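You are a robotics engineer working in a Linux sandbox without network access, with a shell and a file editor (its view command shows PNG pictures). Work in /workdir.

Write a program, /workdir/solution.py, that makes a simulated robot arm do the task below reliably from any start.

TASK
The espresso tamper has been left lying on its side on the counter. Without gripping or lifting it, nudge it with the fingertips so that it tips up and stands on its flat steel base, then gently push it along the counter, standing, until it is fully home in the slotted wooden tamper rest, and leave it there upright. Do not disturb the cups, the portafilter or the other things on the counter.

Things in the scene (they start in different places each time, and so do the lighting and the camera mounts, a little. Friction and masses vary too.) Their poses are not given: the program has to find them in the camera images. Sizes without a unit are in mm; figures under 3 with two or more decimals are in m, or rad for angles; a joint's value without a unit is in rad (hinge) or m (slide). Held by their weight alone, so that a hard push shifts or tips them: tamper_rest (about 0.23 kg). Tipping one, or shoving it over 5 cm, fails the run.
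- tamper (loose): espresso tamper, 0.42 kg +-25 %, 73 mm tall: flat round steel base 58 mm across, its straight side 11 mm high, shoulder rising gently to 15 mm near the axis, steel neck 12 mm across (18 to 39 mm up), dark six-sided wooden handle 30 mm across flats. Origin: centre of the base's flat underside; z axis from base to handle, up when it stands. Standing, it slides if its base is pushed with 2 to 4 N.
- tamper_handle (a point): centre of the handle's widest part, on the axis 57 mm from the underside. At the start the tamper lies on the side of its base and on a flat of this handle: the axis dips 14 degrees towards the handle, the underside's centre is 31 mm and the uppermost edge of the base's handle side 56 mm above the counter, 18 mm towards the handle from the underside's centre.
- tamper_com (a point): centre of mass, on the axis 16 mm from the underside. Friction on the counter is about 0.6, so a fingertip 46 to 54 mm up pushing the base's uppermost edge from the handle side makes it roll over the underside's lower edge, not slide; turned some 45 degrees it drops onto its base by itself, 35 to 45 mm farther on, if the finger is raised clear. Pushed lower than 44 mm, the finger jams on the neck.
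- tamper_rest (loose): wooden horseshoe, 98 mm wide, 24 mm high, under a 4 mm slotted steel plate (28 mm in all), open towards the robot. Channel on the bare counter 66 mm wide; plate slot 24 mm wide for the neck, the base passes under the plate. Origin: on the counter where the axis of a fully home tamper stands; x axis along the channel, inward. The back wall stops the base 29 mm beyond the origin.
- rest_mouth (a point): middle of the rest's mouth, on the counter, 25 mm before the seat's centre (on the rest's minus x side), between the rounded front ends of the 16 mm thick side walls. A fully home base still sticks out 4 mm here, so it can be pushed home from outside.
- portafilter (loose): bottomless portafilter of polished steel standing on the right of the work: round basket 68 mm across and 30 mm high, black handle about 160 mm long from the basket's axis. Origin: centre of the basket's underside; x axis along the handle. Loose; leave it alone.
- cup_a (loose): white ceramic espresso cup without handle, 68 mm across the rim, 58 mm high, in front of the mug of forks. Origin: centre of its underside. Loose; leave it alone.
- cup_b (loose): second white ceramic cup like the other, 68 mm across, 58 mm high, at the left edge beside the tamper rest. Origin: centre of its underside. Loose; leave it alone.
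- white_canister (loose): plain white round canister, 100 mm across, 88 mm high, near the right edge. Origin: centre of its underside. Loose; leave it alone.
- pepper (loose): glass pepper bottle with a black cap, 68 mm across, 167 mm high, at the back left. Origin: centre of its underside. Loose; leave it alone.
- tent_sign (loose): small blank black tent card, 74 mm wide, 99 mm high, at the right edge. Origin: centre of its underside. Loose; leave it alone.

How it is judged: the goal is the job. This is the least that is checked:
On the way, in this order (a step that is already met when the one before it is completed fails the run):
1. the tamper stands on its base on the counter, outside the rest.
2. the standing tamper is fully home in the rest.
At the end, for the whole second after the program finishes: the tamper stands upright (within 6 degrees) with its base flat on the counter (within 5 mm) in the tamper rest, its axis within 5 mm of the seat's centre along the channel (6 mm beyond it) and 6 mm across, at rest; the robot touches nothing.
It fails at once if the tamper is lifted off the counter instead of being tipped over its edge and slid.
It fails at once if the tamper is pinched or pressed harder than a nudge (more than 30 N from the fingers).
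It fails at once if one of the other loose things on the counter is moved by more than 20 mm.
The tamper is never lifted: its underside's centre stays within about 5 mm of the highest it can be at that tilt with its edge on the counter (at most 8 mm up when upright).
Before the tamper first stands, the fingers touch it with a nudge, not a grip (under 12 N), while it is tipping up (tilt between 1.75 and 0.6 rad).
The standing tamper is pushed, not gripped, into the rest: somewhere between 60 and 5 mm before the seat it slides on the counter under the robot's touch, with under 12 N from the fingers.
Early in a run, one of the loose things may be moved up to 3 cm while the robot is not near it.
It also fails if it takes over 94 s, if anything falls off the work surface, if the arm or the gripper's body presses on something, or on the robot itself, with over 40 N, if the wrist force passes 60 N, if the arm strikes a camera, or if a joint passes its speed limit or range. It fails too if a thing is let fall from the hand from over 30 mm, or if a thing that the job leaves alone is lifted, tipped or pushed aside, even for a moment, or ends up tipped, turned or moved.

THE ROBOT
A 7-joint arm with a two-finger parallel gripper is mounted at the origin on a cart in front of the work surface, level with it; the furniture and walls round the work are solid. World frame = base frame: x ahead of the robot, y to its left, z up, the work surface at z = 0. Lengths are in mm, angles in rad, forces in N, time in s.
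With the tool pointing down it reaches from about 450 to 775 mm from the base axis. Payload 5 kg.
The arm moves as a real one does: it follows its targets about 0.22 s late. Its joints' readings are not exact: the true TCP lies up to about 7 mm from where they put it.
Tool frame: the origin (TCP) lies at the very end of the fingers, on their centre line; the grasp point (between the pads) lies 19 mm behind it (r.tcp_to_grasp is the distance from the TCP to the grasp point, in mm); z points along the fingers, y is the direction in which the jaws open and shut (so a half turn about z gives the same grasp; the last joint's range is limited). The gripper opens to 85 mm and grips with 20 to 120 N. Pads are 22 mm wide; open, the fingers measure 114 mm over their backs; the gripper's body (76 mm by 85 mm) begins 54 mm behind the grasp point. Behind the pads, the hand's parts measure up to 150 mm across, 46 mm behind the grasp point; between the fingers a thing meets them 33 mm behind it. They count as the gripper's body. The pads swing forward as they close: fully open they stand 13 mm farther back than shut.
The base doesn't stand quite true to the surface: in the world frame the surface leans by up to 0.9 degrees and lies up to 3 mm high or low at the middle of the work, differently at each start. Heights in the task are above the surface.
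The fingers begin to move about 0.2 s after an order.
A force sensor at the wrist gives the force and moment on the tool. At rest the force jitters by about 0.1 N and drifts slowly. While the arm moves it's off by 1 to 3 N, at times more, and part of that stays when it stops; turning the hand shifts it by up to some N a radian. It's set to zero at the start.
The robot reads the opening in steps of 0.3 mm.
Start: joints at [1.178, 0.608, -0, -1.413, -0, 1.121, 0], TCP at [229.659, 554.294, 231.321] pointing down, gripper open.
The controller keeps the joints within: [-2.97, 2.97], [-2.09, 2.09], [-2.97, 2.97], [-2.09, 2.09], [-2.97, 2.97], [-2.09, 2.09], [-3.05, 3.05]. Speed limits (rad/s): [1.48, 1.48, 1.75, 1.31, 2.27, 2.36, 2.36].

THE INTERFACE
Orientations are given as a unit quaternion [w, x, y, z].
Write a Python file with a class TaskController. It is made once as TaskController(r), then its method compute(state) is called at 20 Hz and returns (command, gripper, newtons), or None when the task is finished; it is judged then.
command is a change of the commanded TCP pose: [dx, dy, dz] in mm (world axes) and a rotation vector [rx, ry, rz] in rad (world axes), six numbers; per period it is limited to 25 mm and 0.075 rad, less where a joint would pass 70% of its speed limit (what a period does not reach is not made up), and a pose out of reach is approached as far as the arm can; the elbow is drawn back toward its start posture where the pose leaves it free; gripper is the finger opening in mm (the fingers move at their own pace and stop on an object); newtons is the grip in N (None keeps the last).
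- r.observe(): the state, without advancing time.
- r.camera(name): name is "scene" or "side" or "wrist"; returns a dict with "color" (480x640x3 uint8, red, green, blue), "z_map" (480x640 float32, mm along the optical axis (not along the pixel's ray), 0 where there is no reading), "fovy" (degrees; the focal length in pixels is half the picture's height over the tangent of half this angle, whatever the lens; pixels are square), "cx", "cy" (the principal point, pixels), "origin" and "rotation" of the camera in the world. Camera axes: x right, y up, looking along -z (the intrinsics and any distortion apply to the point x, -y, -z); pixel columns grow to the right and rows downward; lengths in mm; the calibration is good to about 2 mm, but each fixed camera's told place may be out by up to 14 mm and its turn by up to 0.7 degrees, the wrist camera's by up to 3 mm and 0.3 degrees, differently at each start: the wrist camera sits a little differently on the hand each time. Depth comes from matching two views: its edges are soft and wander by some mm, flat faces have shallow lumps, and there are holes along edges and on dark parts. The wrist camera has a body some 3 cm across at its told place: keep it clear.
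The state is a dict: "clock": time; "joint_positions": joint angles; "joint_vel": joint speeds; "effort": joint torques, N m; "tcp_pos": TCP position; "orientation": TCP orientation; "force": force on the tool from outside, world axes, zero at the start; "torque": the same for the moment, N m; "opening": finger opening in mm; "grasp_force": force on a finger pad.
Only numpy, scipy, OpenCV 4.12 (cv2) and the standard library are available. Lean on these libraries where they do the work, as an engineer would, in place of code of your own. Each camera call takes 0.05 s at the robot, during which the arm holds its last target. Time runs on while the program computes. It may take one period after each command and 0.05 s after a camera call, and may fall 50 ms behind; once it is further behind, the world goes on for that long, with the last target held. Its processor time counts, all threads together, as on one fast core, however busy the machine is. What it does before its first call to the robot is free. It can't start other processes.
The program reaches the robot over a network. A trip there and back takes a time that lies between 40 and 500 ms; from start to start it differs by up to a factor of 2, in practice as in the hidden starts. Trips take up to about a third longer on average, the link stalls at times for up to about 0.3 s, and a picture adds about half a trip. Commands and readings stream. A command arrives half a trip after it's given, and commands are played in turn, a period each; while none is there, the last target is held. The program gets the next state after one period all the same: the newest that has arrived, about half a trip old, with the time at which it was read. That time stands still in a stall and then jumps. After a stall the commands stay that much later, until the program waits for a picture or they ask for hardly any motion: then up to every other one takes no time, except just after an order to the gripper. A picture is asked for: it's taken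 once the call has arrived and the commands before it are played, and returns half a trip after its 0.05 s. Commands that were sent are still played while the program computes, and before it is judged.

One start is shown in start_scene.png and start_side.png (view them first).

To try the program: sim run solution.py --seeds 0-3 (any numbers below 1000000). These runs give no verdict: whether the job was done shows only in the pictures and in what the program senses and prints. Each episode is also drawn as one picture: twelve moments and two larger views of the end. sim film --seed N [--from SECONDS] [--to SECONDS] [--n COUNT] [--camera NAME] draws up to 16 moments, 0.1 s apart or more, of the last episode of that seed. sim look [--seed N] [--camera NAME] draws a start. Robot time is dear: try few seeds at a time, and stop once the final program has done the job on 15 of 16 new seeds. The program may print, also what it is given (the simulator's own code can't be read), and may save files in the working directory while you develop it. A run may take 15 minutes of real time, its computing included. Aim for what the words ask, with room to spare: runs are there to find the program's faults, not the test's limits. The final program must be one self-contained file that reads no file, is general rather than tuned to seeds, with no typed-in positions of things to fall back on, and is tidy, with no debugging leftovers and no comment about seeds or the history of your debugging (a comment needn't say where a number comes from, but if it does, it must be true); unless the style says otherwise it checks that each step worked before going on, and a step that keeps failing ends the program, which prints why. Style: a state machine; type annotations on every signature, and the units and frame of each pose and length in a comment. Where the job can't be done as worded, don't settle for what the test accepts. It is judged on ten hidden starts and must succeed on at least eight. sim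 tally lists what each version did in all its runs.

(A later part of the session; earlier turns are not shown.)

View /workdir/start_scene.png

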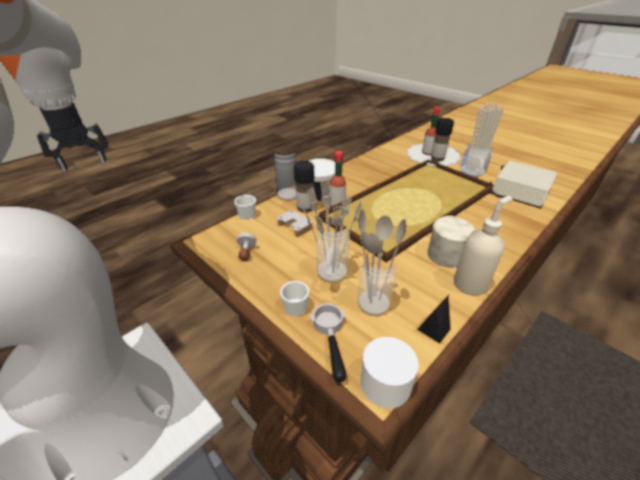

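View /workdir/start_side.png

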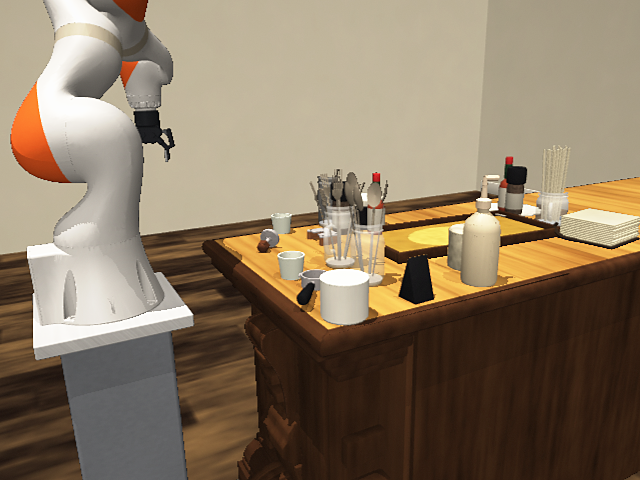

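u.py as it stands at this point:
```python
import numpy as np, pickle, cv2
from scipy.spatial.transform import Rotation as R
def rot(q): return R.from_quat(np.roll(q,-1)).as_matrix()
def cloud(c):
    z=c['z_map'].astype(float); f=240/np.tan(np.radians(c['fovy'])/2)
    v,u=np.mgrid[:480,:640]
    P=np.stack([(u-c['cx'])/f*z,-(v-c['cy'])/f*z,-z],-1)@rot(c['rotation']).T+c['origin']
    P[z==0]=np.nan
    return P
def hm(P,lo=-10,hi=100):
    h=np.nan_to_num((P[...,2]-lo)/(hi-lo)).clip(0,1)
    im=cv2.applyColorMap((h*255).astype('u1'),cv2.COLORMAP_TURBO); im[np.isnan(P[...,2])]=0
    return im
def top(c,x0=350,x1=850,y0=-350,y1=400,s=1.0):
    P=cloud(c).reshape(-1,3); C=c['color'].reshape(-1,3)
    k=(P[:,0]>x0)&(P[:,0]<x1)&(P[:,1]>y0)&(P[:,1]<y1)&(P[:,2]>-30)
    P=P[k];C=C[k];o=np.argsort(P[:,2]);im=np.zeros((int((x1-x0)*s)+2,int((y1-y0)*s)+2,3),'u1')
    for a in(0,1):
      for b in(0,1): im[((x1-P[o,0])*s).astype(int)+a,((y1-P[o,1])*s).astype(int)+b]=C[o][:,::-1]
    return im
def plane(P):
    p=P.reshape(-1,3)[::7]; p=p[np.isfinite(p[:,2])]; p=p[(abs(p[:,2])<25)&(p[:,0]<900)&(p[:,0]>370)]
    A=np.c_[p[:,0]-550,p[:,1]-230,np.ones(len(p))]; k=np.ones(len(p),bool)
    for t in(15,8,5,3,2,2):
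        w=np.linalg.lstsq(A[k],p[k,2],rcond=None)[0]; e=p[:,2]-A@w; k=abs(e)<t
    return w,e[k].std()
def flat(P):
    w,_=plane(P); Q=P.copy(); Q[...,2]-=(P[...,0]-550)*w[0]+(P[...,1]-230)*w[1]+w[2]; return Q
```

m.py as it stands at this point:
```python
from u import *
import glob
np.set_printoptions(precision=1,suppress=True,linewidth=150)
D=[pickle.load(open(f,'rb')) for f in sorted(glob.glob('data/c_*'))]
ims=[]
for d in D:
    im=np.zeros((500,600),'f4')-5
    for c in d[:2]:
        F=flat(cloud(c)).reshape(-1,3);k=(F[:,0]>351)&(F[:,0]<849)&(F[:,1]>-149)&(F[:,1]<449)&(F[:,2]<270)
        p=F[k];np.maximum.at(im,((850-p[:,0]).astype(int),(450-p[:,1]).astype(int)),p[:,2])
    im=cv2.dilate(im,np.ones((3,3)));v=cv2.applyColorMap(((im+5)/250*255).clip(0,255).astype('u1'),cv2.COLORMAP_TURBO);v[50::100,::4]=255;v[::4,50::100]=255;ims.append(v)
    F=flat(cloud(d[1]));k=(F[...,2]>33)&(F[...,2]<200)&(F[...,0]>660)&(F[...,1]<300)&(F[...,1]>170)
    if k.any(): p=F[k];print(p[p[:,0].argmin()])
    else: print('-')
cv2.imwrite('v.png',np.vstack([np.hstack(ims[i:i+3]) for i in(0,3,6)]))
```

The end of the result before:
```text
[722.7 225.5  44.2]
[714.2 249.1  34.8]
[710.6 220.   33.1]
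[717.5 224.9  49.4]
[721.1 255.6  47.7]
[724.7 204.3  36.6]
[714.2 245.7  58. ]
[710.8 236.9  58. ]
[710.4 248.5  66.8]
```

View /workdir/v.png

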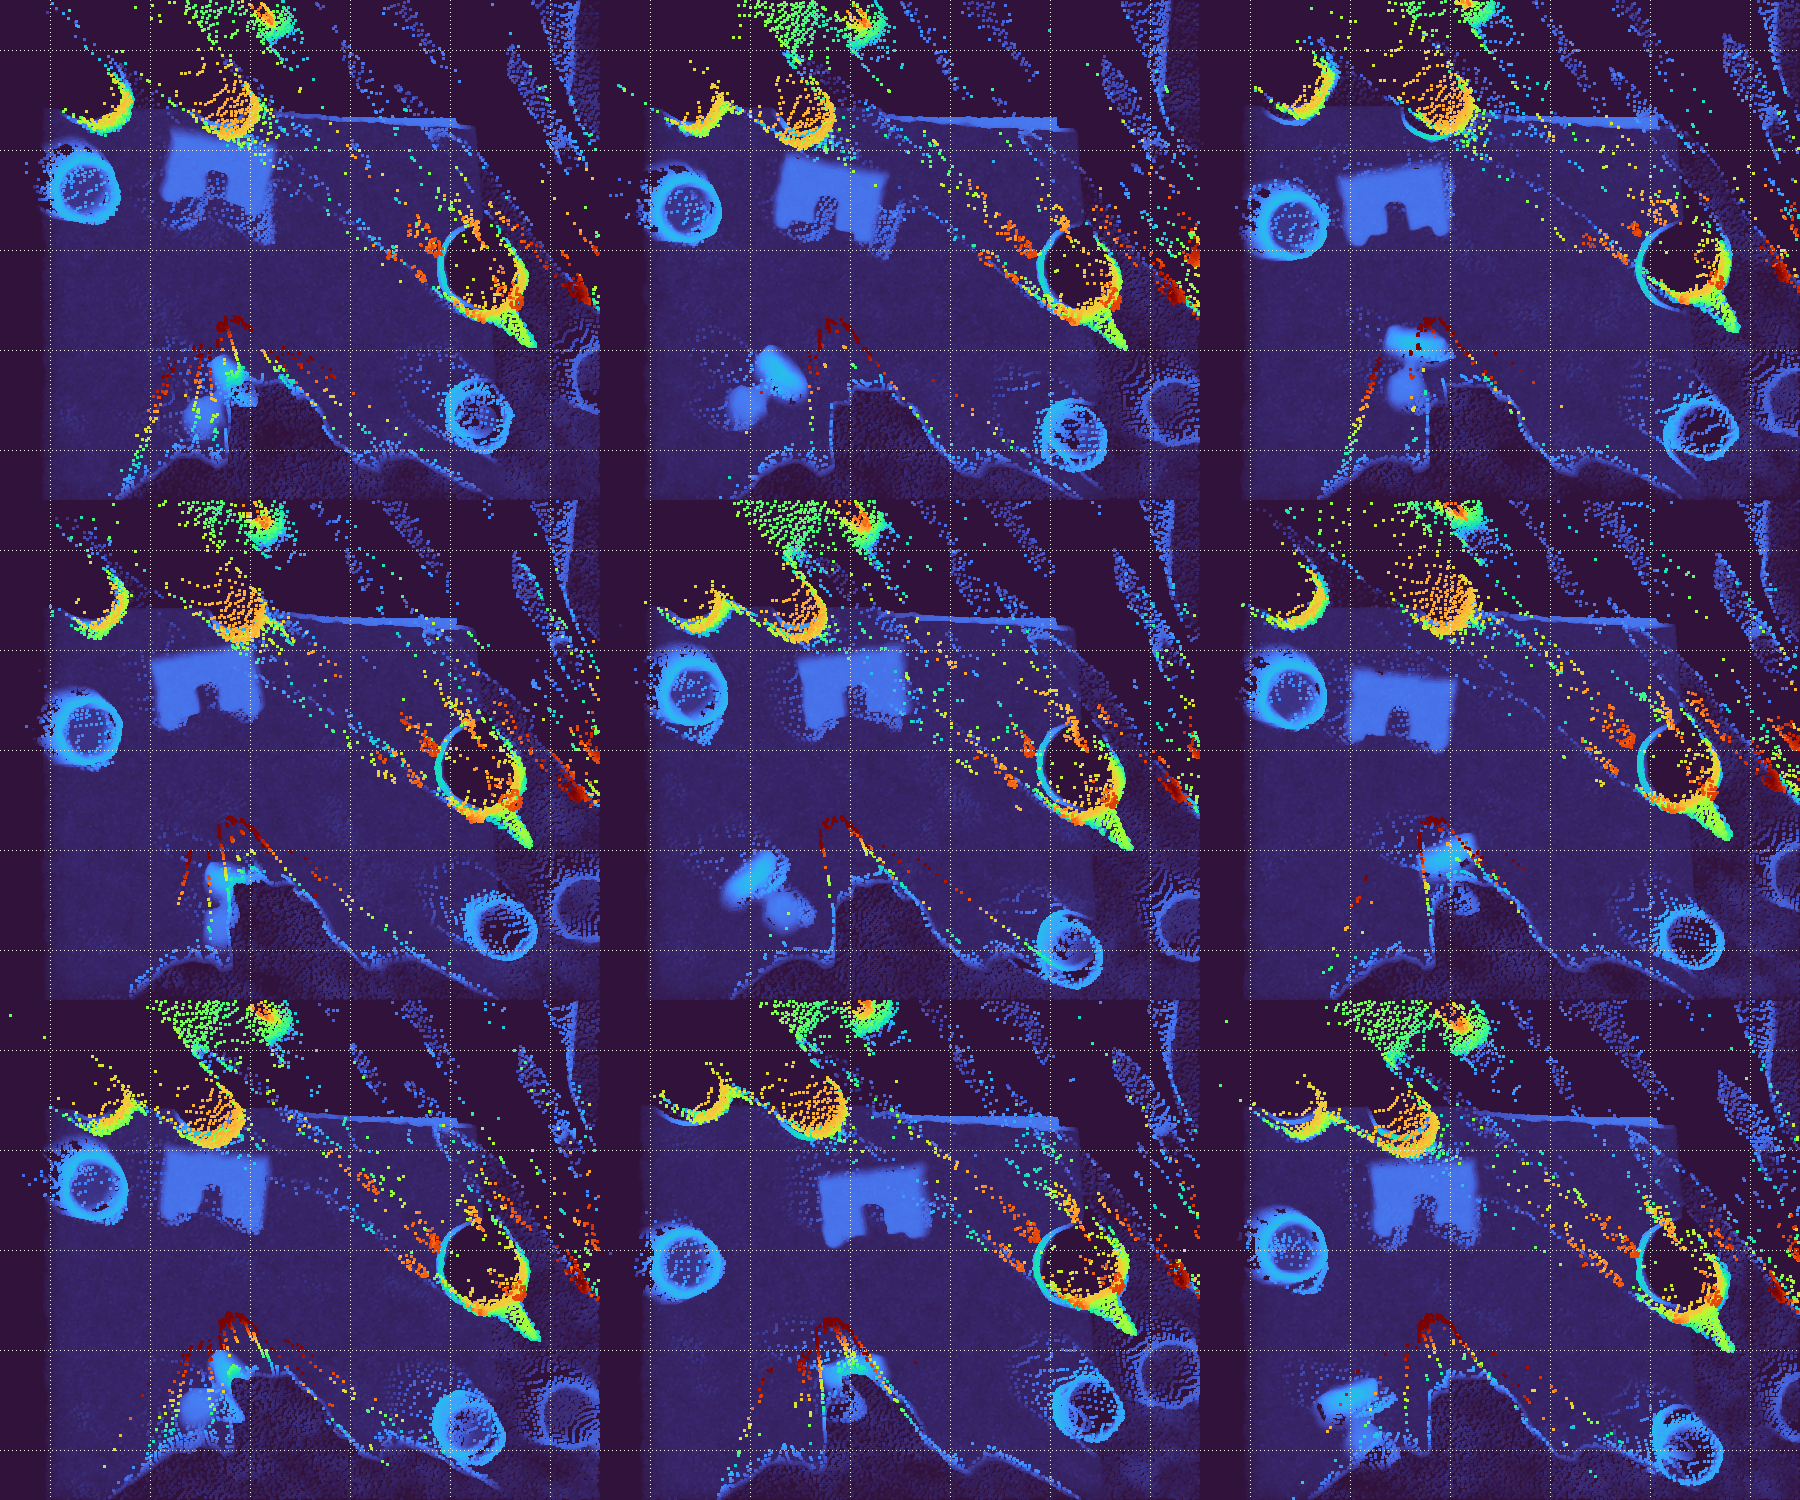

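```bash
cd /workdir; cat > m.py <<'E'
from u import *
import glob
from scipy.optimize import least_squares
from scipy.spatial import cKDTree
np.set_printoptions(precision=1,suppress=True,linewidth=150)
D=[pickle.load(open(f,'rb')) for f in sorted(glob.glob('data/c_*'))]
def smooth(c,t=5):
    z=c['z_map'];z=cv2.medianBlur(z,5);return (cv2.morphologyEx(z,cv2.MORPH_GRADIENT,np.ones((5,5)))<t)&(c['z_map']>0)
im=np.zeros((800,1800,3),'u1')
def plot(x,y,col=(255,255,255)):
    k=(x>=0)&(x<1800)&(y>=0)&(y<800);im[y[k].astype(int),x[k].astype(int)]=col
c=D[0][2];T=rot(c['st']['orientation']);L=((cloud(c)-c['st']['tcp_pos'])@T)[smooth(c)];L=L[L[:,2]<3]
plot(300+L[:,1]*5,50-L[:,2]*5);plot(300+L[:,0]*5,430-L[:,2]*4)
prof=np.array([(0,0),(29,0),(29,11),(9,15),(6,18),(6,39),(8,39),(16,50),(16,64),(9,73),(0,73)],float)
dense=np.vstack([np.linspace(a,b,100) for a,b in zip(prof,prof[1:])]);tr=cKDTree(dense)
def rz(p,x):
    e=np.radians(-14);a=np.array([-np.cos(x[2])*np.cos(e),-np.sin(x[2])*np.cos(e),np.sin(e)]);q=p-[x[0],x[1],30.8];s=q@a
    return np.c_[np.linalg.norm(q-s[:,None]*a,axis=1),s]
for d in D:
    c=d[2];F=flat(cloud(c));k=smooth(c)&(F[...,2]>5)&(F[...,2]<62)&(F[...,0]<540)&(F[...,1]>150)&(F[...,1]<330);p=F[k]
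    m=p.mean(0)
    r=min((least_squares(lambda x:tr.query(rz(p[::5],x))[0],[m[0]+20*np.cos(a),m[1]+20*np.sin(a),a],loss='soft_l1',x_scale=[1,1,.03]) for a in(-1,0,1)),key=lambda r:r.cost)
    print(r.x[:2],np.degrees(r.x[2]),len(p),np.median(r.fun),np.mean(r.fun<2))
    q=rz(p,r.x);plot(800+q[:,0]*10,770-q[:,1]*10)
plot(800+dense[:,0]*10,770-dense[:,1]*10,(0,0,255))
im[::50,::5]=(0,200,0);im[::5,::50]=(0,200,0)
cv2.imwrite('v.png',im[:,:1200])
E
python3 m.py
```

View /workdir/v.png

```text
[476.  209.2] -41.584579865012 4614 0.4885509523890741 0.9945828819068255
[482.1 262. ] -46.80384500820576 5034 0.5430895646777419 0.9960278053624627
[514.3 231.9] -12.705003550471915 5940 0.4863678111410137 0.9932659932659933
[475.5 211.5] -16.693625342576073 5393 0.49414270361558976 0.9981464318813716
[478.  303.8] 44.101322294531094 4654 0.5944877563082313 0.9720730397422127
[485.2 195.9] 23.878903254254382 9475 0.4549271456166379 0.9947229551451188
[479.1 209.5] -47.245968367239456 4809 0.6440550958846609 0.9688149688149689
[486.9 197.8] 14.448014635266361 8529 0.424714516526826 0.9953106682297772
[460.4 302.3] 18.325857816655695 7234 0.4198661473310241 0.9979267449896337
```

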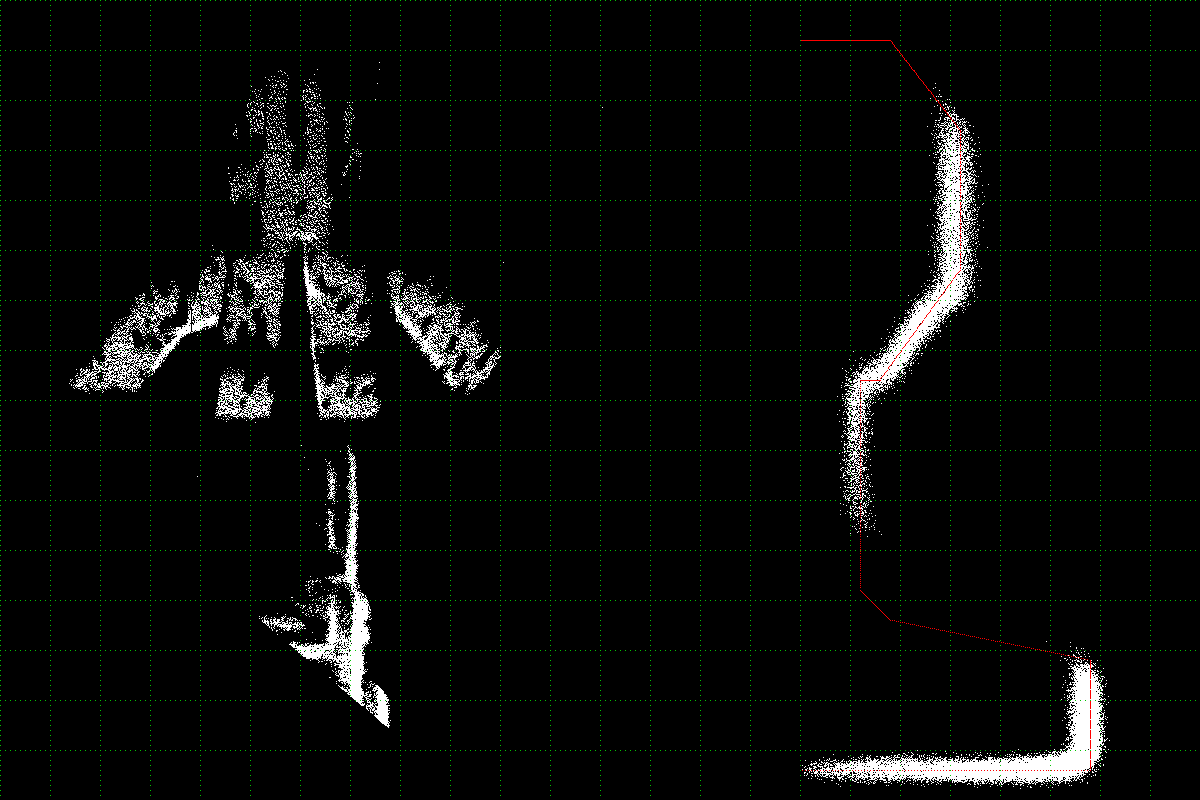

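```bash
cd /workdir; cat > solution.py <<'E'
"""Tip a lying espresso tamper onto its base with the fingertips and slide it into its rest.

Units: mm, rad, N and s throughout.  Frames:
  world    the robot's base frame, as its joint readings give it.
  tool     origin at the TCP, z along the fingers, y across the jaws, x towards the wrist camera.
  counter  the world frame levelled onto the counter as the latest wrist picture shows it: z is the
           height above the counter.  Planning in it cancels the lean of the base and the error of
           the joint readings near the pose from which the picture was taken.
  rest     origin at the seat's centre, x inward along the channel.
A heading is an angle about the counter's z axis, from its x axis.
"""
from __future__ import annotations

from collections import Counter
from dataclasses import dataclass
from enum import Enum, auto
from typing import Any, Callable, Generator, Iterator, Optional

import cv2
import numpy as np
from scipy.optimize import least_squares
from scipy.spatial import cKDTree
from scipy.spatial.transform import Rotation

Array = np.ndarray
Command = tuple[list[float], float, float]  # TCP step (mm and rad, world), opening (mm), grip (N)

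# Tamper (mm).  Its profile is (radius, distance from the underside).
BASE_RADIUS = 29.0
TAMPER_PROFILE = [(0, 0), (29, 0), (29, 11), (9, 15), (6, 18), (6, 39), (15.7, 48), (15.7, 65),
                  (9, 73), (0, 73)]
LYING_DIP = np.radians(14)
LYING_HEIGHT = 30.8  # of the underside's centre above the counter
LYING_TOP_EDGE = -17.7  # uppermost edge of the base, along the heading from the underside's centre
LYING_PIVOT = 7.3  # where the underside's lower edge comes down, measured likewise

# Rest (mm, rest frame).  The outline is the left half of the steel plate's.
PLATE_HEIGHT = 28.0
PLATE_HALF_OUTLINE = (
    [(41, 0), (41, 49)]
    + [(-17 - 8 * np.sin(a), 41 + 8 * np.cos(a)) for a in np.linspace(0, np.pi, 13)]
    + [(-17, 12), (8, 12), (12.7, 7), (12.7, 0)])
STAGING_X = -60.0  # the tamper is lined up here, its base still clear of the side walls
MOUTH_CHECK_X = -42.0  # last stop before the base can reach a side wall
HOME_TOLERANCE = (2.0, 4.5)  # along and across the channel

# Hand (mm, tool frame).
PAD_HALF_WIDTH = 11.0
PAD_VISIBLE_END = -3.7  # z at which the shut grey pads end in the wrist picture
CAMERA_RADIUS = 15.0
WRIST_LENGTH = 299.0  # from the TCP back to the centre of the wrist
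MIN_WRIST_REACH = 422.0  # wrist to base axis at counter height, short of the elbow's limit
GRIP = 20.0  # N

# Motions.  Heights are those of the TCP above the counter (mm).
PERIOD = 0.05
SURVEY_BEARINGS = np.radians([25, 0, 45, -25])  # about the base axis
SURVEY_RADIUS, SURVEY_HEIGHT, SURVEY_LEAN = 500.0, 320.0, np.radians(16)
HOVER_HEIGHT = 105.0  # clears the standing tamper
TIP_OPENING, TIP_HEIGHT = 8.0, 48.5
PUSH_OPENING, PUSH_HEIGHT = 20.0, 5.0  # the two fingertips cradle the base's round side
PUSH_LEAN = np.radians(11)  # keeps the hand off the handle and the camera off things behind the rest
STANDOFF = 12.0  # gap between the fingertips and the tamper before and after a push
TRAVEL_SPEED, APPROACH_SPEED, PUSH_SPEED, NUDGE_SPEED = 220.0, 90.0, 35.0, 18.0  # mm/s, mean
TURN_SPEED = 0.7  # rad/s, mean
FORCE_LIMIT = 9.0  # N; a guarded move stops here
MAX_VISITS = 4  # of any one step
DEADLINE = 88.0  # s


# ---------------------------------------------------------------- geometry

@dataclass(frozen=True)
class Pose:
    """A rigid transform: position (mm) and rotation of a frame in its parent frame."""
    position: Array
    rotation: Rotation

    def __matmul__(self, other: Pose) -> Pose:
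        return Pose(self.apply(other.position), self.rotation * other.rotation)

    def apply(self, points: Array) -> Array:
        return points @ self.rotation.as_matrix().T + self.position

    def inverse(self) -> Pose:
        back = self.rotation.inv()
        return Pose(-back.apply(self.position), back)

    def shifted(self, offset: Array) -> Pose:
        """The pose moved by an offset (mm, parent frame)."""
        return Pose(self.position + offset, self.rotation)


def pose_from(position: Array, quaternion: Array) -> Pose:
    """A pose from a position (mm) and a [w, x, y, z] quaternion."""
    return Pose(np.array(position, float), Rotation.from_quat(np.roll(quaternion, -1)))


def unit(heading: float) -> Array:
    return np.array([np.cos(heading), np.sin(heading)])


def heading_of(vector: Array) -> float:
    return float(np.arctan2(vector[1], vector[0]))


def hand_pose(xy: Array, height: float, heading: float, lean: float = 0.0) -> Pose:
    """TCP pose (counter frame): fingers down, camera ahead, the hand leaning back by `lean`."""
    return Pose(np.array([*xy, height]), Rotation.from_euler("ZYX", [heading, -lean, np.pi]))


def outline_tree(corners: list[tuple[float, float]]) -> cKDTree:
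    """Nearest-point index of a polyline (mm), sampled every 0.1 mm."""
    ends = np.array(corners, float)
    return cKDTree(np.vstack([np.linspace(a, b, int(np.linalg.norm(b - a) * 10) + 2)
                              for a, b in zip(ends, ends[1:])]))


TAMPER_OUTLINE = outline_tree(TAMPER_PROFILE)
PLATE_OUTLINE = outline_tree(PLATE_HALF_OUTLINE)


@dataclass(frozen=True)
class Tamper:
    xy: Array  # centre of the underside (mm, counter frame)
    heading: Optional[float]  # from the handle to the base while it lies; None when it stands

    @property
    def standing(self) -> bool:
        return self.heading is None

    def distances(self, points: Array) -> Array:
        """From points (mm, counter frame) to the tamper's surface."""
        if self.standing:
            origin, axis = np.array([*self.xy, 0.0]), np.array([0.0, 0.0, 1.0])
        else:
            origin = np.array([*self.xy, LYING_HEIGHT])
            axis = -np.array([*unit(self.heading) * np.cos(LYING_DIP), np.sin(LYING_DIP)])
        along = (points - origin) @ axis
        radius = np.linalg.norm(points - origin - np.outer(along, axis), axis=1)
        return TAMPER_OUTLINE.query(np.c_[radius, along])[0]


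@dataclass(frozen=True)
class Rest:
    xy: Array  # centre of the seat (mm, counter frame)
    heading: float  # inward along the channel

    def local(self, xy: Array) -> Array:
        """Counter frame to rest frame (mm)."""
        return (xy - self.xy) @ np.c_[unit(self.heading), unit(self.heading + np.pi / 2)]

    def on_axis(self, x: float) -> Array:
        """The point (mm, counter frame) at `x` on the channel's centre line."""
        return self.xy + x * unit(self.heading)

    def distances(self, xy: Array) -> Array:
        """From points (mm, counter frame) to the plate's outline."""
        x, y = self.local(xy).T
        return PLATE_OUTLINE.query(np.c_[x, np.abs(y)])[0]


# ---------------------------------------------------------------- perception

class StepFailed(Exception):
    """The current step did not work; the message says why."""


def focal_length(picture: dict[str, Any]) -> float:
    """In pixels."""
    return picture["z_map"].shape[0] / 2 / np.tan(np.radians(picture["fovy"]) / 2)


def pixel_rays(picture: dict[str, Any]) -> Array:
    """Each pixel's ray (camera frame), scaled to a depth of 1."""
    rows, columns = np.indices(picture["z_map"].shape)
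    focal = focal_length(picture)
    return np.dstack([(columns - picture["cx"]) / focal, (picture["cy"] - rows) / focal,
                      -np.ones(rows.shape)])


def is_grey(color: Array) -> Array:
    """Steel and the finger pads are grey in any light; the counter and the handle are not."""
    red, blue = color[..., 0].astype(float), color[..., 2].astype(float)
    return red - blue < 0.28 * red


def grown(mask: Array, size: int) -> Array:
    return cv2.dilate(mask.astype(np.uint8), np.ones((size, size), np.uint8)) > 0


def blobs(mask: Array, min_pixels: int) -> Iterator[Array]:
    """The mask's connected parts, specks and thin bridges removed."""
    cleaned = cv2.morphologyEx(mask.astype(np.uint8), cv2.MORPH_OPEN, np.ones((3, 3), np.uint8))
    count, labels, stats, _ = cv2.connectedComponentsWithStats(cleaned)
    return (labels == i for i in range(1, count) if stats[i, cv2.CC_STAT_AREA] >= min_pixels)


def thinned(points: Array, count: int) -> Array:
    return points[::len(points) // count + 1]


def fit_counter(points: Array) -> Pose:
    """The counter frame in the world, from points (mm, world) of which many lie on the counter."""
    points = points[np.abs(points[:, 2]) < 22]
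    if len(points) < 300:
        raise StepFailed("the counter is not in view")
    design = np.c_[points[:, :2], np.ones(len(points))]
    plane = np.array([0.0, 0.0, np.median(points[:, 2])])
    for band in (8, 5, 3, 2, 2):
        near = np.abs(design @ plane - points[:, 2]) < band
        plane = np.linalg.lstsq(design[near], points[near, 2], rcond=None)[0]
    tilt = Rotation.from_rotvec([plane[1], -plane[0], 0.0])
    return Pose(np.array([0.0, 0.0, plane[2]]), tilt)


def camera_mount_error(picture: dict[str, Any], mount: Pose) -> Array:
    """True minus told place of the wrist camera (mm, tool frame), from where it sees the shut pads."""
    points = mount.apply(pixel_rays(picture) * picture["z_map"][..., None])
    x, y, z = np.moveaxis(points, -1, 0)
    on_pads = (np.abs(x - PAD_HALF_WIDTH) < 6) & (np.abs(y) < 5) & (np.abs(z + 21) < 9)
    if on_pads.sum() < 100:
        raise StepFailed("the finger pads are not in view")
    face_x = np.median(x[on_pads])

    # Resample the picture on the plane of the pads' faces: rows run along z, columns along y.
    ys, zs = np.arange(-14, 14, 0.2), np.arange(-22, 4, 0.2)
    grid = np.dstack([np.full((len(zs), len(ys)), face_x), *np.meshgrid(ys, zs)])
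    seen = mount.inverse().apply(grid)
    image_xy = seen[..., :2] / seen[..., 2:] * focal_length(picture) * [-1, 1]
    pixels = (image_xy + [picture["cx"], picture["cy"]]).astype(np.float32)
    patch = cv2.remap(picture["color"], pixels, None, cv2.INTER_LINEAR)

    # Across, the pads are two light strips with a black seam; along, they end where the grey does.
    offsets = np.abs(np.arange(-9, 9.1, 0.2))
    strips = ((offsets > 1.5) & (offsets < 6.8)).astype(float)
    brightness = patch[:30, :, 2].mean(axis=0)
    centre_y = ys[np.correlate(brightness, strips - strips.mean()).argmax() + len(strips) // 2]
    columns = np.abs(np.abs(ys - centre_y) - 4) < 1.5
    end_z = zs[np.argmin(is_grey(patch[:, columns]).mean(axis=1) > 0.5)]
    error = np.array([PAD_HALF_WIDTH - face_x, -centre_y, PAD_VISIBLE_END - end_z])
    if np.abs(error).max() > 5:
        raise StepFailed("the finger pads are not where the camera's mount allows")
    return error


class View:
    """A wrist picture as points in the counter frame (mm)."""

    def __init__(self, picture: dict[str, Any], mount: Pose, mount_error: Array) -> None:
        """`mount` is the camera's told pose and `mount_error` its correction (mm, tool frame)."""
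        tool = pose_from(picture["origin"], picture["rotation"]) @ mount.inverse()
        mount = mount.shifted(mount_error)
        depth = picture["z_map"]
        rays = pixel_rays(picture)
        in_camera = rays * depth[..., None]
        in_tool = mount.apply(in_camera)
        hand = (depth > 0) & (in_tool[..., 2] < -1) & (in_tool[..., 0] < PAD_HALF_WIDTH + 6)
        self.valid = (depth > 0) & ~grown(hand, 15)
        self.counter = fit_counter(tool.apply(in_tool[::5, ::5][self.valid[::5, ::5]]))
        camera = self.counter.inverse() @ tool @ mount
        self.points = camera.apply(in_camera)
        self.heights = self.points[..., 2]
        self.grey = is_grey(picture["color"])
        # Depth is smeared across edges, so only smooth patches are fitted to.
        spread = cv2.morphologyEx(cv2.medianBlur(depth, 5), cv2.MORPH_GRADIENT, np.ones((5, 5)))
        self.smooth = self.valid & (spread < 2 + 0.012 * depth)
        self._rays, self._camera = rays, camera

    def at_height(self, pixels: Array, height: float) -> Array:
        """Where the rays of (column, row) pixels cross a height: xy (mm, counter frame)."""
        rays = self._camera.rotation.apply(self._rays[pixels[:, 1], pixels[:, 0]])
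        eye = self._camera.position
        return eye[:2] + rays[:, :2] * (height - eye[2]) / rays[:, 2:]

    def raised_points(self) -> Array:
        """Whatever stands on the counter (mm, counter frame)."""
        return self.points[self.smooth & (self.heights > 8)]


def fit_tamper(points: Array, guess: Tamper) -> tuple[float, Tamper]:
    """Fit the guess's posture to points (mm, counter frame); also gives the share that fits."""
    def build(values: Array) -> Tamper:
        return Tamper(values[:2], None if guess.standing else values[2] / BASE_RADIUS)

    start = guess.xy if guess.standing else np.array([*guess.xy, guess.heading * BASE_RADIUS])
    fit = least_squares(lambda step: build(start + step).distances(points), np.zeros(len(start)),
                        loss="soft_l1", x_scale=5.0, ftol=1e-4, max_nfev=25)
    return float(np.mean(fit.fun < 2.0)), build(start + fit.x)


def find_tamper(view: View) -> Optional[Tamper]:
    """The tamper anywhere in view, lying or standing, if it is clear of other things."""
    fits = []
    for blob in blobs(view.valid & (view.heights > 5), 600):
        points = thinned(view.points[blob & view.smooth], 300)
        if len(points) < 100 or np.ptp(points[:, :2], axis=0).max() > 95:
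            continue
        top = np.percentile(points[:, 2], 98)
        summit = points[points[:, 2] > top - 8, :2].mean(axis=0)
        if 66 < top < 78:
            guesses = [Tamper(summit, None)]
        elif 50 < top < 62:
            guesses = [Tamper(summit + 10 * unit(a), a) for a in np.radians(range(-120, 181, 60))]
        else:
            continue
        fits += [fit_tamper(points, guess) for guess in guesses]
    share, tamper = max(fits, key=lambda fit: fit[0], default=(0.0, None))
    return tamper if share > 0.85 else None


def track_standing_tamper(view: View, expected: Array) -> Optional[Tamper]:
    """The standing tamper near `expected` (mm, counter frame), also when it is inside the rest."""
    points = view.raised_points()
    points = points[np.linalg.norm(points[:, :2] - expected, axis=1) < BASE_RADIUS + 4]
    points = points[np.abs(points[:, 2] - PLATE_HEIGHT) > 9]
    crown = points[np.abs(points[:, 2] - 71) < 5]
    if len(crown) < 50:
        return None
    share, tamper = fit_tamper(thinned(points, 800), Tamper(crown[:, :2].mean(axis=0), None))
    return tamper if share > 0.75 else None


def fit_rest(edge: Array, guess: Rest) -> tuple[float, Rest]:
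    """Fit the plate's outline to edge points (mm, counter frame); also gives the share that fits."""
    def build(step: Array) -> Rest:
        return Rest(guess.xy + step[:2], guess.heading + step[2] / 50)

    step = np.zeros(3)
    for scale in (3.0, 0.5):
        fit = least_squares(lambda s: build(s).distances(edge), step, loss="cauchy", f_scale=scale,
                            x_scale=5.0, ftol=1e-4, max_nfev=25)
        step = fit.x
    return float(np.mean(fit.fun < 1.2)), build(step)


def find_rest(view: View, expected: Optional[Rest] = None) -> Optional[Rest]:
    """The rest, by the outline of its steel plate.  Given `expected`, part of the plate will do."""
    level = view.valid & (np.abs(view.heights - PLATE_HEIGHT) < 3)
    plate = view.grey & grown(level & view.smooth, 17) & (view.heights < PLATE_HEIGHT + 5)
    wood = grown(~view.grey, 3) & ~grown(view.heights > PLATE_HEIGHT + 8, 7)
    fits = []
    for blob in blobs(plate, 3000):
        contours, _ = cv2.findContours(blob.astype(np.uint8), cv2.RETR_EXTERNAL, cv2.CHAIN_APPROX_NONE)
        pixels = np.vstack(contours)[:, 0]
        pixels = pixels[wood[pixels[:, 1], pixels[:, 0]]]
        if len(pixels) < 150:
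            continue
        edge = view.at_height(thinned(pixels, 300), PLATE_HEIGHT)
        centre, sides, degrees = cv2.minAreaRect(edge.astype(np.float32))
        guesses = [] if expected is None or max(sides) < 80 else [expected]
        if abs(max(sides) - 98) < 8 and abs(min(sides) - 66) < 8:
            short_side = np.radians(degrees) + (np.pi / 2 if sides[0] > sides[1] else 0)
            headings = [heading_of(sign * unit(short_side)) for sign in (1, -1)]
            guesses += [Rest(np.array(centre) - 8 * unit(a), a) for a in headings]
        fits += [fit_rest(edge, guess) for guess in guesses]
    share, rest = max(fits, key=lambda fit: fit[0], default=(0.0, None))
    return rest if share > 0.75 else None


# ---------------------------------------------------------------- planning

def push_pose(tamper_xy: Array, heading: float, lean: float, gap: float = 0.0,
              height: float = PUSH_HEIGHT) -> Pose:
    """TCP pose (counter frame) with the fingertips `gap` mm behind a tamper standing at `tamper_xy`."""
    reach = np.sqrt(BASE_RADIUS ** 2 - (PUSH_OPENING / 2) ** 2) + PAD_HALF_WIDTH * np.cos(lean)
    return hand_pose(tamper_xy - (reach + gap) * unit(heading), height, heading, lean)


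def reachable_lean(tamper_xy: Array, heading: float) -> float:
    """The largest lean up to PUSH_LEAN with which the elbow lets the hand get behind the tamper."""
    for lean in np.linspace(PUSH_LEAN, 0, 12):
        wrist = push_pose(tamper_xy, heading, lean, STANDOFF).apply(np.array([0, 0, -WRIST_LENGTH]))
        if np.linalg.norm(wrist[:2]) >= MIN_WRIST_REACH:
            return float(lean)
    raise StepFailed("the tamper stands too near the robot to get behind it")


def clearance(hand: Pose, camera: Array, obstacles: Array) -> float:
    """Rough gap (mm) from obstacle points to the hand (both counter frame) and its camera (tool frame)."""
    points = hand.inverse().apply(obstacles)
    behind = -points[:, 2]
    half_x = np.interp(behind, [35, 68, 73], [PAD_HALF_WIDTH, 20, 38])
    half_y = np.interp(behind, [35, 65, 80], [14, 46, 65]) + PUSH_OPENING / 2
    to_hand = np.maximum(np.abs(points[:, 0]) - half_x, np.abs(points[:, 1]) - half_y)
    to_camera = np.linalg.norm(points - camera, axis=1) - CAMERA_RADIUS
    gaps = np.sort(np.minimum(to_hand, to_camera))
    return float(gaps[3]) if len(gaps) > 3 else np.inf  # a few stray points are no obstacle


# ---------------------------------------------------------------- state machine

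class Step(Enum):
    SURVEY = auto()
    INSPECT = auto()
    TIP = auto()
    FIND_REST = auto()
    LINE_UP = auto()
    PUSH_HOME = auto()
    VERIFY = auto()
    DONE = auto()


Motion = Generator[Command, None, None]
Transition = Generator[Command, None, Step]


class TaskController:
    """Each step is a generator of commands that checks its result and returns the next step."""

    def __init__(self, r: Any) -> None:
        self.robot = r
        self.state: dict[str, Any] = r.observe()
        self.target = pose_from(self.state["tcp_pos"], self.state["orientation"])  # TCP, world
        picture = r.camera("wrist")
        # The wrist camera's told pose, and what has to be added to its place (mm, tool frame).
        self.mount = self.target.inverse() @ pose_from(picture["origin"], picture["rotation"])
        self.mount_error: Optional[Array] = None
        self.counter = Pose(np.zeros(3), Rotation.identity())  # counter frame in the world
        self.opening = 0.0  # mm, as ordered
        self.tamper: Optional[Tamper] = None
        self.rest: Optional[Rest] = None
        self.obstacles = np.empty((0, 3))  # other things on the counter (mm, counter frame)
        self.commands = self.run()

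    def compute(self, state: dict[str, Any]) -> Optional[Command]:
        self.state = state
        return next(self.commands, None)

    def run(self) -> Motion:
        handlers: dict[Step, Callable[[], Transition]] = {
            Step.SURVEY: self.survey, Step.INSPECT: self.inspect, Step.TIP: self.tip,
            Step.FIND_REST: self.inspect_rest, Step.LINE_UP: self.line_up,
            Step.PUSH_HOME: self.push_home, Step.VERIFY: self.verify}
        step, visits, trouble = Step.SURVEY, Counter(), "it had no effect"
        while step is not Step.DONE:
            visits[step] += 1
            if visits[step] > MAX_VISITS or self.state["clock"] > DEADLINE:
                why = trouble if visits[step] > MAX_VISITS else "out of time"
                print(f"Giving up at {step.name}: {why}.")
                return
            try:
                step = yield from handlers[step]()
            except StepFailed as failure:
                trouble = str(failure)
                print(f"{step.name} failed at {self.state['clock']:.1f} s: {trouble}.")
                yield from self.withdraw()
                step = self.step_after_failure(step)
        along, across = self.rest.local(self.tamper.xy)
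        print(f"Done: the tamper stands {along:+.1f} mm along and {across:+.1f} mm across from the seat.")

    def step_after_failure(self, failed: Step) -> Step:
        if failed in (Step.SURVEY, Step.INSPECT, Step.FIND_REST):
            return Step.SURVEY
        return Step.VERIFY if failed is Step.PUSH_HOME else Step.INSPECT

    # ---- steps

    def survey(self) -> Transition:
        """Sweep the wrist camera over the arm's reach until it has seen the tamper and the rest."""
        tamper = rest = None
        for bearing in SURVEY_BEARINGS:
            yield from self.travel(
                hand_pose(SURVEY_RADIUS * unit(bearing), SURVEY_HEIGHT, bearing, SURVEY_LEAN))
            view = yield from self.look()
            rest = rest or find_rest(view)
            tamper = tamper or find_tamper(view) or (rest and track_standing_tamper(view, rest.xy))
            if tamper and rest:
                self.tamper, self.rest = tamper, rest
                self.note_obstacles(view)
                return Step.INSPECT
        raise StepFailed(f"the {'rest' if tamper else 'tamper'} was not found")

    def inspect(self) -> Transition:
        """Look at the tamper from close by and see whether it lies or stands."""
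        tamper = self.tamper
        heading = heading_of(self.rest.xy - tamper.xy) if tamper.standing else tamper.heading
        if tamper.standing:
            heading = heading_of(self.hand().rotation.apply([1, 0, 0]))
        yield from self.travel(hand_pose(tamper.xy - 45 * unit(heading), HOVER_HEIGHT, heading))
        if self.mount_error is None:
            yield from self.settle()
            self.mount_error = camera_mount_error(self.robot.camera("wrist"), self.mount)
        view = yield from self.look()
        tamper = find_tamper(view) or track_standing_tamper(view, tamper.xy)
        if tamper is None:
            raise StepFailed("the tamper is not where it was expected")
        self.tamper = tamper
        return Step.FIND_REST if tamper.standing else Step.TIP

    def tip(self) -> Transition:
        """Push the base's top edge until the tamper is past its balance, then rise out of its way."""
        xy, heading = self.tamper.xy, self.tamper.heading

        def fingers(front: float, height: float) -> Pose:
            """The pads' leading faces `front` mm along the heading from the underside's centre."""
            return hand_pose(xy + (front - PAD_HALF_WIDTH) * unit(heading), height, heading)

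        self.opening = TIP_OPENING
        yield from self.move(fingers(LYING_TOP_EDGE - 8, 75), APPROACH_SPEED)
        yield from self.move(fingers(LYING_TOP_EDGE - 8, TIP_HEIGHT), PUSH_SPEED, guarded=True)
        yield from self.settle()
        yield from self.move(fingers(LYING_PIVOT + 21, TIP_HEIGHT), NUDGE_SPEED, guarded=True)
        yield from self.move(fingers(LYING_PIVOT + 27, TIP_HEIGHT + 10), NUDGE_SPEED, guarded=True)
        yield from self.move(fingers(LYING_PIVOT + 30, HOVER_HEIGHT), PUSH_SPEED)
        self.tamper = Tamper(xy + (LYING_PIVOT + BASE_RADIUS) * unit(heading), None)
        return Step.INSPECT

    def inspect_rest(self) -> Transition:
        """Measure the rest from close by, and decide what the standing tamper still needs."""
        self.opening = PUSH_OPENING
        view = yield from self.look_at_rest()
        self.tamper = track_standing_tamper(view, self.tamper.xy) or self.tamper
        along, across = self.rest.local(self.tamper.xy)
        lined_up = abs(across) < 4.5 + 0.15 * max(0.0, MOUTH_CHECK_X - along)
        return Step.PUSH_HOME if lined_up else Step.LINE_UP

    def line_up(self) -> Transition:
        """Slide the tamper onto the channel's centre line, in front of the mouth."""
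        goal = self.rest.on_axis(STAGING_X)
        heading, lean = self.clear_push(goal, heading_of(goal - self.tamper.xy))
        yield from self.get_behind(heading, lean)
        yield from self.slide_to(goal, heading, lean, PUSH_SPEED)
        yield from self.withdraw()
        return Step.FIND_REST

    def push_home(self) -> Transition:
        """Slide the tamper along the channel, measuring again at the mouth and at the seat."""
        heading, lean = self.clear_push(self.rest.xy, self.rest.heading)
        yield from self.get_behind(heading, lean)
        if self.rest.local(self.tamper.xy)[0] < MOUTH_CHECK_X:
            yield from self.slide_to(self.rest.on_axis(MOUTH_CHECK_X), heading, lean, PUSH_SPEED)
        for _ in range(3):
            yield from self.slide_to(self.rest.xy, heading, lean, NUDGE_SPEED)
            if self.rest.local(self.tamper.xy)[0] > -1.0:
                break
        yield from self.withdraw()
        return Step.VERIFY

    def verify(self) -> Transition:
        """With the hand clear, check that the tamper stands in the seat."""
        view = yield from self.look_at_rest()
        tamper = track_standing_tamper(view, self.tamper.xy)
        if tamper is None:
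            raise StepFailed("the tamper does not stand where it was left")
        self.tamper = tamper
        home = np.all(np.abs(self.rest.local(tamper.xy)) < HOME_TOLERANCE)
        return Step.DONE if home else Step.FIND_REST

    # ---- pushing

    def clear_push(self, goal: Array, heading: float) -> tuple[float, float]:
        """The hand's heading and lean for a push to `goal` (mm, counter frame), clear of other things."""
        options = []
        for turn in np.radians([0, 8, -8, 16, -16]):
            lean = reachable_lean(self.tamper.xy, heading + turn)
            start = self.tamper.xy - STANDOFF * unit(heading + turn)
            gap = min(clearance(push_pose(xy, heading + turn, lean), self.mount.position, self.obstacles)
                      for xy in np.linspace(start, goal, 8))
            if gap > 10:
                return heading + turn, lean
            options.append((gap, heading + turn, lean))
        gap, heading, lean = max(options)
        if gap < 0:
            raise StepFailed("the hand cannot push the tamper without touching something else")
        return heading, lean

    def get_behind(self, heading: float, lean: float) -> Motion:
        """Lower the fingertips behind the standing tamper, measuring it again just above the counter."""
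        yield from self.travel(push_pose(self.tamper.xy, heading, lean, STANDOFF, HOVER_HEIGHT))
        yield from self.move(push_pose(self.tamper.xy, heading, lean, STANDOFF, 18), APPROACH_SPEED)
        yield from self.track(self.tamper.xy)
        yield from self.move(push_pose(self.tamper.xy, heading, lean, 6), PUSH_SPEED, guarded=True)

    def slide_to(self, goal: Array, heading: float, lean: float, speed: float) -> Motion:
        """Push the tamper straight to `goal` (mm, counter frame) and check that it followed."""
        if self.hand_gap(heading, lean) > 2:
            yield from self.move(push_pose(self.tamper.xy, heading, lean), NUDGE_SPEED, guarded=True)
        yield from self.move(push_pose(goal, heading, lean), speed, guarded=True)
        yield from self.track(goal)

    def hand_gap(self, heading: float, lean: float) -> float:
        """How far (mm) the fingertips are from touching the tamper."""
        offset = push_pose(self.tamper.xy, heading, lean).position - self.hand().position
        return float(offset[:2] @ unit(heading))

    def withdraw(self) -> Motion:
        """Back the fingertips away from the tamper and rise above it."""
        hand = self.hand()
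        if hand.position[2] < HOVER_HEIGHT - 10:
            back = -STANDOFF * unit(heading_of(hand.rotation.apply([1, 0, 0])))
            yield from self.move(hand.shifted(np.array([*back, 3.0])), PUSH_SPEED)
            yield from self.move(hand.shifted(np.array([*back, HOVER_HEIGHT - hand.position[2]])),
                                 APPROACH_SPEED)

    # ---- looking

    def look(self) -> Generator[Command, None, View]:
        """Take a wrist picture once the arm is still, and level the counter frame by it."""
        yield from self.settle()
        error = np.zeros(3) if self.mount_error is None else self.mount_error
        view = View(self.robot.camera("wrist"), self.mount, error)
        self.counter = view.counter
        return view

    def look_at_rest(self) -> Generator[Command, None, View]:
        yield from self.travel(
            hand_pose(self.rest.on_axis(-85), HOVER_HEIGHT + 10, self.rest.heading, np.radians(15)))
        view = yield from self.look()
        rest = find_rest(view, self.rest)
        if rest is None:
            raise StepFailed("the rest is not where it was expected")
        self.rest = rest
        return view

    def track(self, expected: Array) -> Motion:
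        """Measure the tamper near `expected` (mm, counter frame), and the rest if it is in view."""
        view = yield from self.look()
        tamper = track_standing_tamper(view, expected)
        if tamper is None:
            raise StepFailed("the tamper does not stand in front of the fingers")
        self.tamper = tamper
        self.rest = find_rest(view, self.rest) or self.rest

    def note_obstacles(self, view: View) -> None:
        points = thinned(view.raised_points(), 5000)
        self.obstacles = points[(self.tamper.distances(points) > 10) & (points[:, 2] > PLATE_HEIGHT + 5)]

    # ---- moving

    def hand(self) -> Pose:
        """The commanded TCP pose in the counter frame."""
        return self.counter.inverse() @ self.target

    def travel(self, goal: Pose) -> Motion:
        yield from self.move(goal, TRAVEL_SPEED)

    def move(self, goal: Pose, speed: float, guarded: bool = False) -> Motion:
        """Ease the TCP along a line to `goal` (counter frame) at a mean `speed` (mm/s)."""
        goal = self.counter @ goal
        shift = goal.position - self.target.position
        turn = (goal.rotation * self.target.rotation.inv()).as_rotvec()
        seconds = max(np.linalg.norm(shift) / speed, np.linalg.norm(turn) / TURN_SPEED, 0.25)
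        time = np.linspace(0, 1, int(np.ceil(seconds / PERIOD)) + 1)
        free_force = np.array(self.state["force"])
        for share in np.diff(time * time * (3 - 2 * time)):
            if guarded and np.linalg.norm(self.state["force"] - free_force) > FORCE_LIMIT:
                raise StepFailed("the fingers met more resistance than a nudge should")
            self.target = Pose(self.target.position + share * shift,
                               Rotation.from_rotvec(share * turn) * self.target.rotation)
            yield [*(share * shift), *(share * turn)], self.opening, GRIP

    def settle(self) -> Motion:
        """Hold until the arm has caught up with its target."""
        for _ in range(int(2.0 / PERIOD)):
            if np.linalg.norm(self.state["tcp_pos"] - self.target.position) < 0.5:
                return
            yield [0.0] * 6, self.opening, GRIP
        self.target = pose_from(self.state["tcp_pos"], self.state["orientation"])
        raise StepFailed("the arm did not reach its target")
E
cat > mkdev.sh <<'E'
cat solution.py devtail.py $1 > dev.py
E
cat > devtail.py <<'E'

import pickle, time as _t
np.set_printoptions(precision=1,suppress=True)
class Rec:
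    def __init__(s,r): s.r=r; s.pics=[]; s.c=None
    def observe(s): return s.r.observe()
    def camera(s,n):
        p=s.r.camera(n); s.pics.append(dict(p,t=s.c.state['clock'] if s.c else 0)); return p
_T=TaskController
class TaskController(_T):
    def __init__(s,r):
        s.rec=Rec(r); s.log=[]; super().__init__(s.rec); s.rec.c=s; s.last=None; s.tag=int(abs(r.camera('scene')['origin'][0]*1000))%100000; s.name=''; print('TAG',s.tag)
        for n in('survey','inspect','tip','inspect_rest','line_up','push_home','verify'):
            def w(f=getattr(s,n),n=n):
                s.name=n; t=s.state['clock']; i=len(s.log)
                out=yield from f()
                F=np.array([l[2] for l in s.log[i:]]); q=np.array([l[5] for l in s.log[i:]])
                print(f"{n} {t:.1f}-{s.state['clock']:.1f} Fmax {np.linalg.norm(F-F[0],axis=1).max():.1f} q4 {q[:,3].min():.2f} T",s.tamper.xy,s.tamper.heading and round(np.degrees(s.tamper.heading)),'R',s.rest.xy,round(np.degrees(s.rest.heading),1),'loc',s.rest.local(s.tamper.xy), s.mount_error if n=='inspect' else '')
                return out
            setattr(s,n,w)
    def track(s,e):
        yield from super().track(e)
        print('   track',s.tamper.xy-e,'loc',s.rest.local(s.tamper.xy),'R',s.rest.xy,round(np.degrees(s.rest.heading),1),'h',s.hand().position[2].round(1))
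    def compute(s,st):
        c=super().compute(st)
        s.log.append((st['clock'],s.counter.inverse().apply(st['tcp_pos']),st['force'],st['grasp_force'],s.name,st['joint_positions']))
        if c is None: pickle.dump(dict(pics=s.rec.pics,log=s.log,mount=(s.mount.position,s.mount.rotation.as_quat()),err=s.mount_error),open(f'data/r_{s.tag}.pkl','wb'))
        return c
E
cat > off.py <<'E'
from u import *
import glob,time,solution as S
np.set_printoptions(precision=1,suppress=True)
for f in sorted(glob.glob('data/c_*')):
    d=pickle.load(open(f,'rb'));c=d[2]
    mount=S.pose_from(c['st']['tcp_pos'],c['st']['orientation']).inverse()@S.pose_from(c['origin'],c['rotation'])
    es=[]
    for c in d[1:]:
        try: es.append(S.camera_mount_error(c,mount))
        except S.StepFailed as e: es.append(str(e))
    print(f,es)
    for c in d[1:]:
        t=time.process_time();v=S.View(c,mount,es[1]);t1=time.process_time();T=S.find_tamper(v);t2=time.process_time();r=S.find_rest(v);print('  ',T,r,np.array([t1-t,t2-t1,time.process_time()-t2])*1000)
E
OMP_NUM_THREADS=1 python3 off.py
```

```text
data/c_61405.pkl [array([ 0.5,  0.6, -0.3]), array([ 0.5,  0.8, -0.1])]
   Tamper(xy=array([476.7, 208.7]), heading=np.float64(-0.7504790591986757)) Rest(xy=array([666.9, 233.4]), heading=np.float64(-0.17221353578322657)) [ 22.  167.   16.6]
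   Tamper(xy=array([477.6, 209.4]), heading=np.float64(-0.7111252883143686)) None [21.1 49.5  2.2]
data/c_72977.pkl [array([ 2.9, -0.4, -1.1]), array([ 2.7, -0.6, -0.7])]
   Tamper(xy=array([487. , 263.7]), heading=np.float64(-0.8107376003318201)) Rest(xy=array([643.9, 224.9]), heading=np.float64(-0.20923582541477342)) [ 14.2 165.4  15. ]
   Tamper(xy=array([485.7, 263.4]), heading=np.float64(-0.8092281487672838)) None [15.4 50.   2. ]
data/c_75044.pkl [array([ 1.6,  0.8, -0.5]), array([ 1.4,  0.8, -0.1])]
   Tamper(xy=array([516.3, 231.6]), heading=np.float64(-0.24296969424395404)) Rest(xy=array([636.5, 252.7]), heading=np.float64(0.14185522767747966)) [ 11.4 206.8  24.3]
   Tamper(xy=array([516.1, 231. ]), heading=np.float64(-0.22429899507953693)) None [11.8 51.2  1.8]
data/c_77311.pkl [array([ 0. , -0.2,  0.9]), array([-0.1, -0.2,  0.5])]
   Tamper(xy=array([727.4, 218.4]), heading=np.float64(0.022410030883967372)) Rest(xy=array([654.1, 242.8]), heading=np.float64(0.15452319030532954)) [ 10.9 153.5  14.8]
   Tamper(xy=array([476.8, 212.5]), heading=np.float64(-0.2857941819830055)) None [13.9 62.4  1.9]
data/c_79975.pkl [array([ 0.1, -1.4,  0.7]), array([ 0.1, -1.2,  0.7])]
   Tamper(xy=array([480.9, 305.2]), heading=np.float64(0.7486658883699872)) Rest(xy=array([652.9, 197.5]), heading=np.float64(0.13625908221713126)) [ 11.1 190.1  20. ]
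   Tamper(xy=array([478.6, 305. ]), heading=np.float64(0.7648826696697842)) None [13.5 49.5  2.2]
data/c_8636.pkl [array([ 0.5, -1.2,  1.3]), array([ 0.5, -1. ,  1.3])]
   Tamper(xy=array([503.2, 208.1]), heading=np.float64(0.4198887561103027)) Rest(xy=array([630.9, 251.5]), heading=np.float64(-0.11724100212151026)) [ 11.  158.7  18.5]
   Tamper(xy=array([485.5, 197.7]), heading=np.float64(0.41917367415688794)) None [13.4 72.6  2.5]
data/c_92781.pkl [array([-1.8, -0.8, -1.1]), array([-1.9, -0.8, -0.9])]
   Tamper(xy=array([477.6, 210.5]), heading=np.float64(-0.8876339728196716)) Rest(xy=array([650.2, 238.6]), heading=np.float64(-0.11062146405782065)) [ 13.8 202.9  15.3]
   Tamper(xy=array([477.8, 211. ]), heading=np.float64(-0.8285188329328136)) None [11.4 49.5  2.1]
data/c_9435.pkl [array([ 1.6,  1.8, -0.1]), array([ 1.8,  1.8, -0.5])]
   Tamper(xy=array([488.8, 198. ]), heading=np.float64(0.28064019050619055)) Rest(xy=array([634.7, 175.8]), heading=np.float64(0.11002870457856548)) [ 11.1 192.6  20.1]
   Tamper(xy=array([488.7, 196.2]), heading=np.float64(0.2553461656355976)) None [ 13.  129.7   2.3]
data/c_98344.pkl [array([-0.2, -0.2, -2.7]), array([-0.2, -0.2, -2.7])]
   Tamper(xy=array([461.7, 301.2]), heading=np.float64(0.2748671631143496)) Rest(xy=array([641.4, 226.8]), heading=np.float64(0.044452264319630994)) [ 10.8 174.2  16.9]
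   Tamper(xy=array([460.3, 302.6]), heading=np.float64(0.3222525412734986)) None [ 11.  103.    2.3]
```

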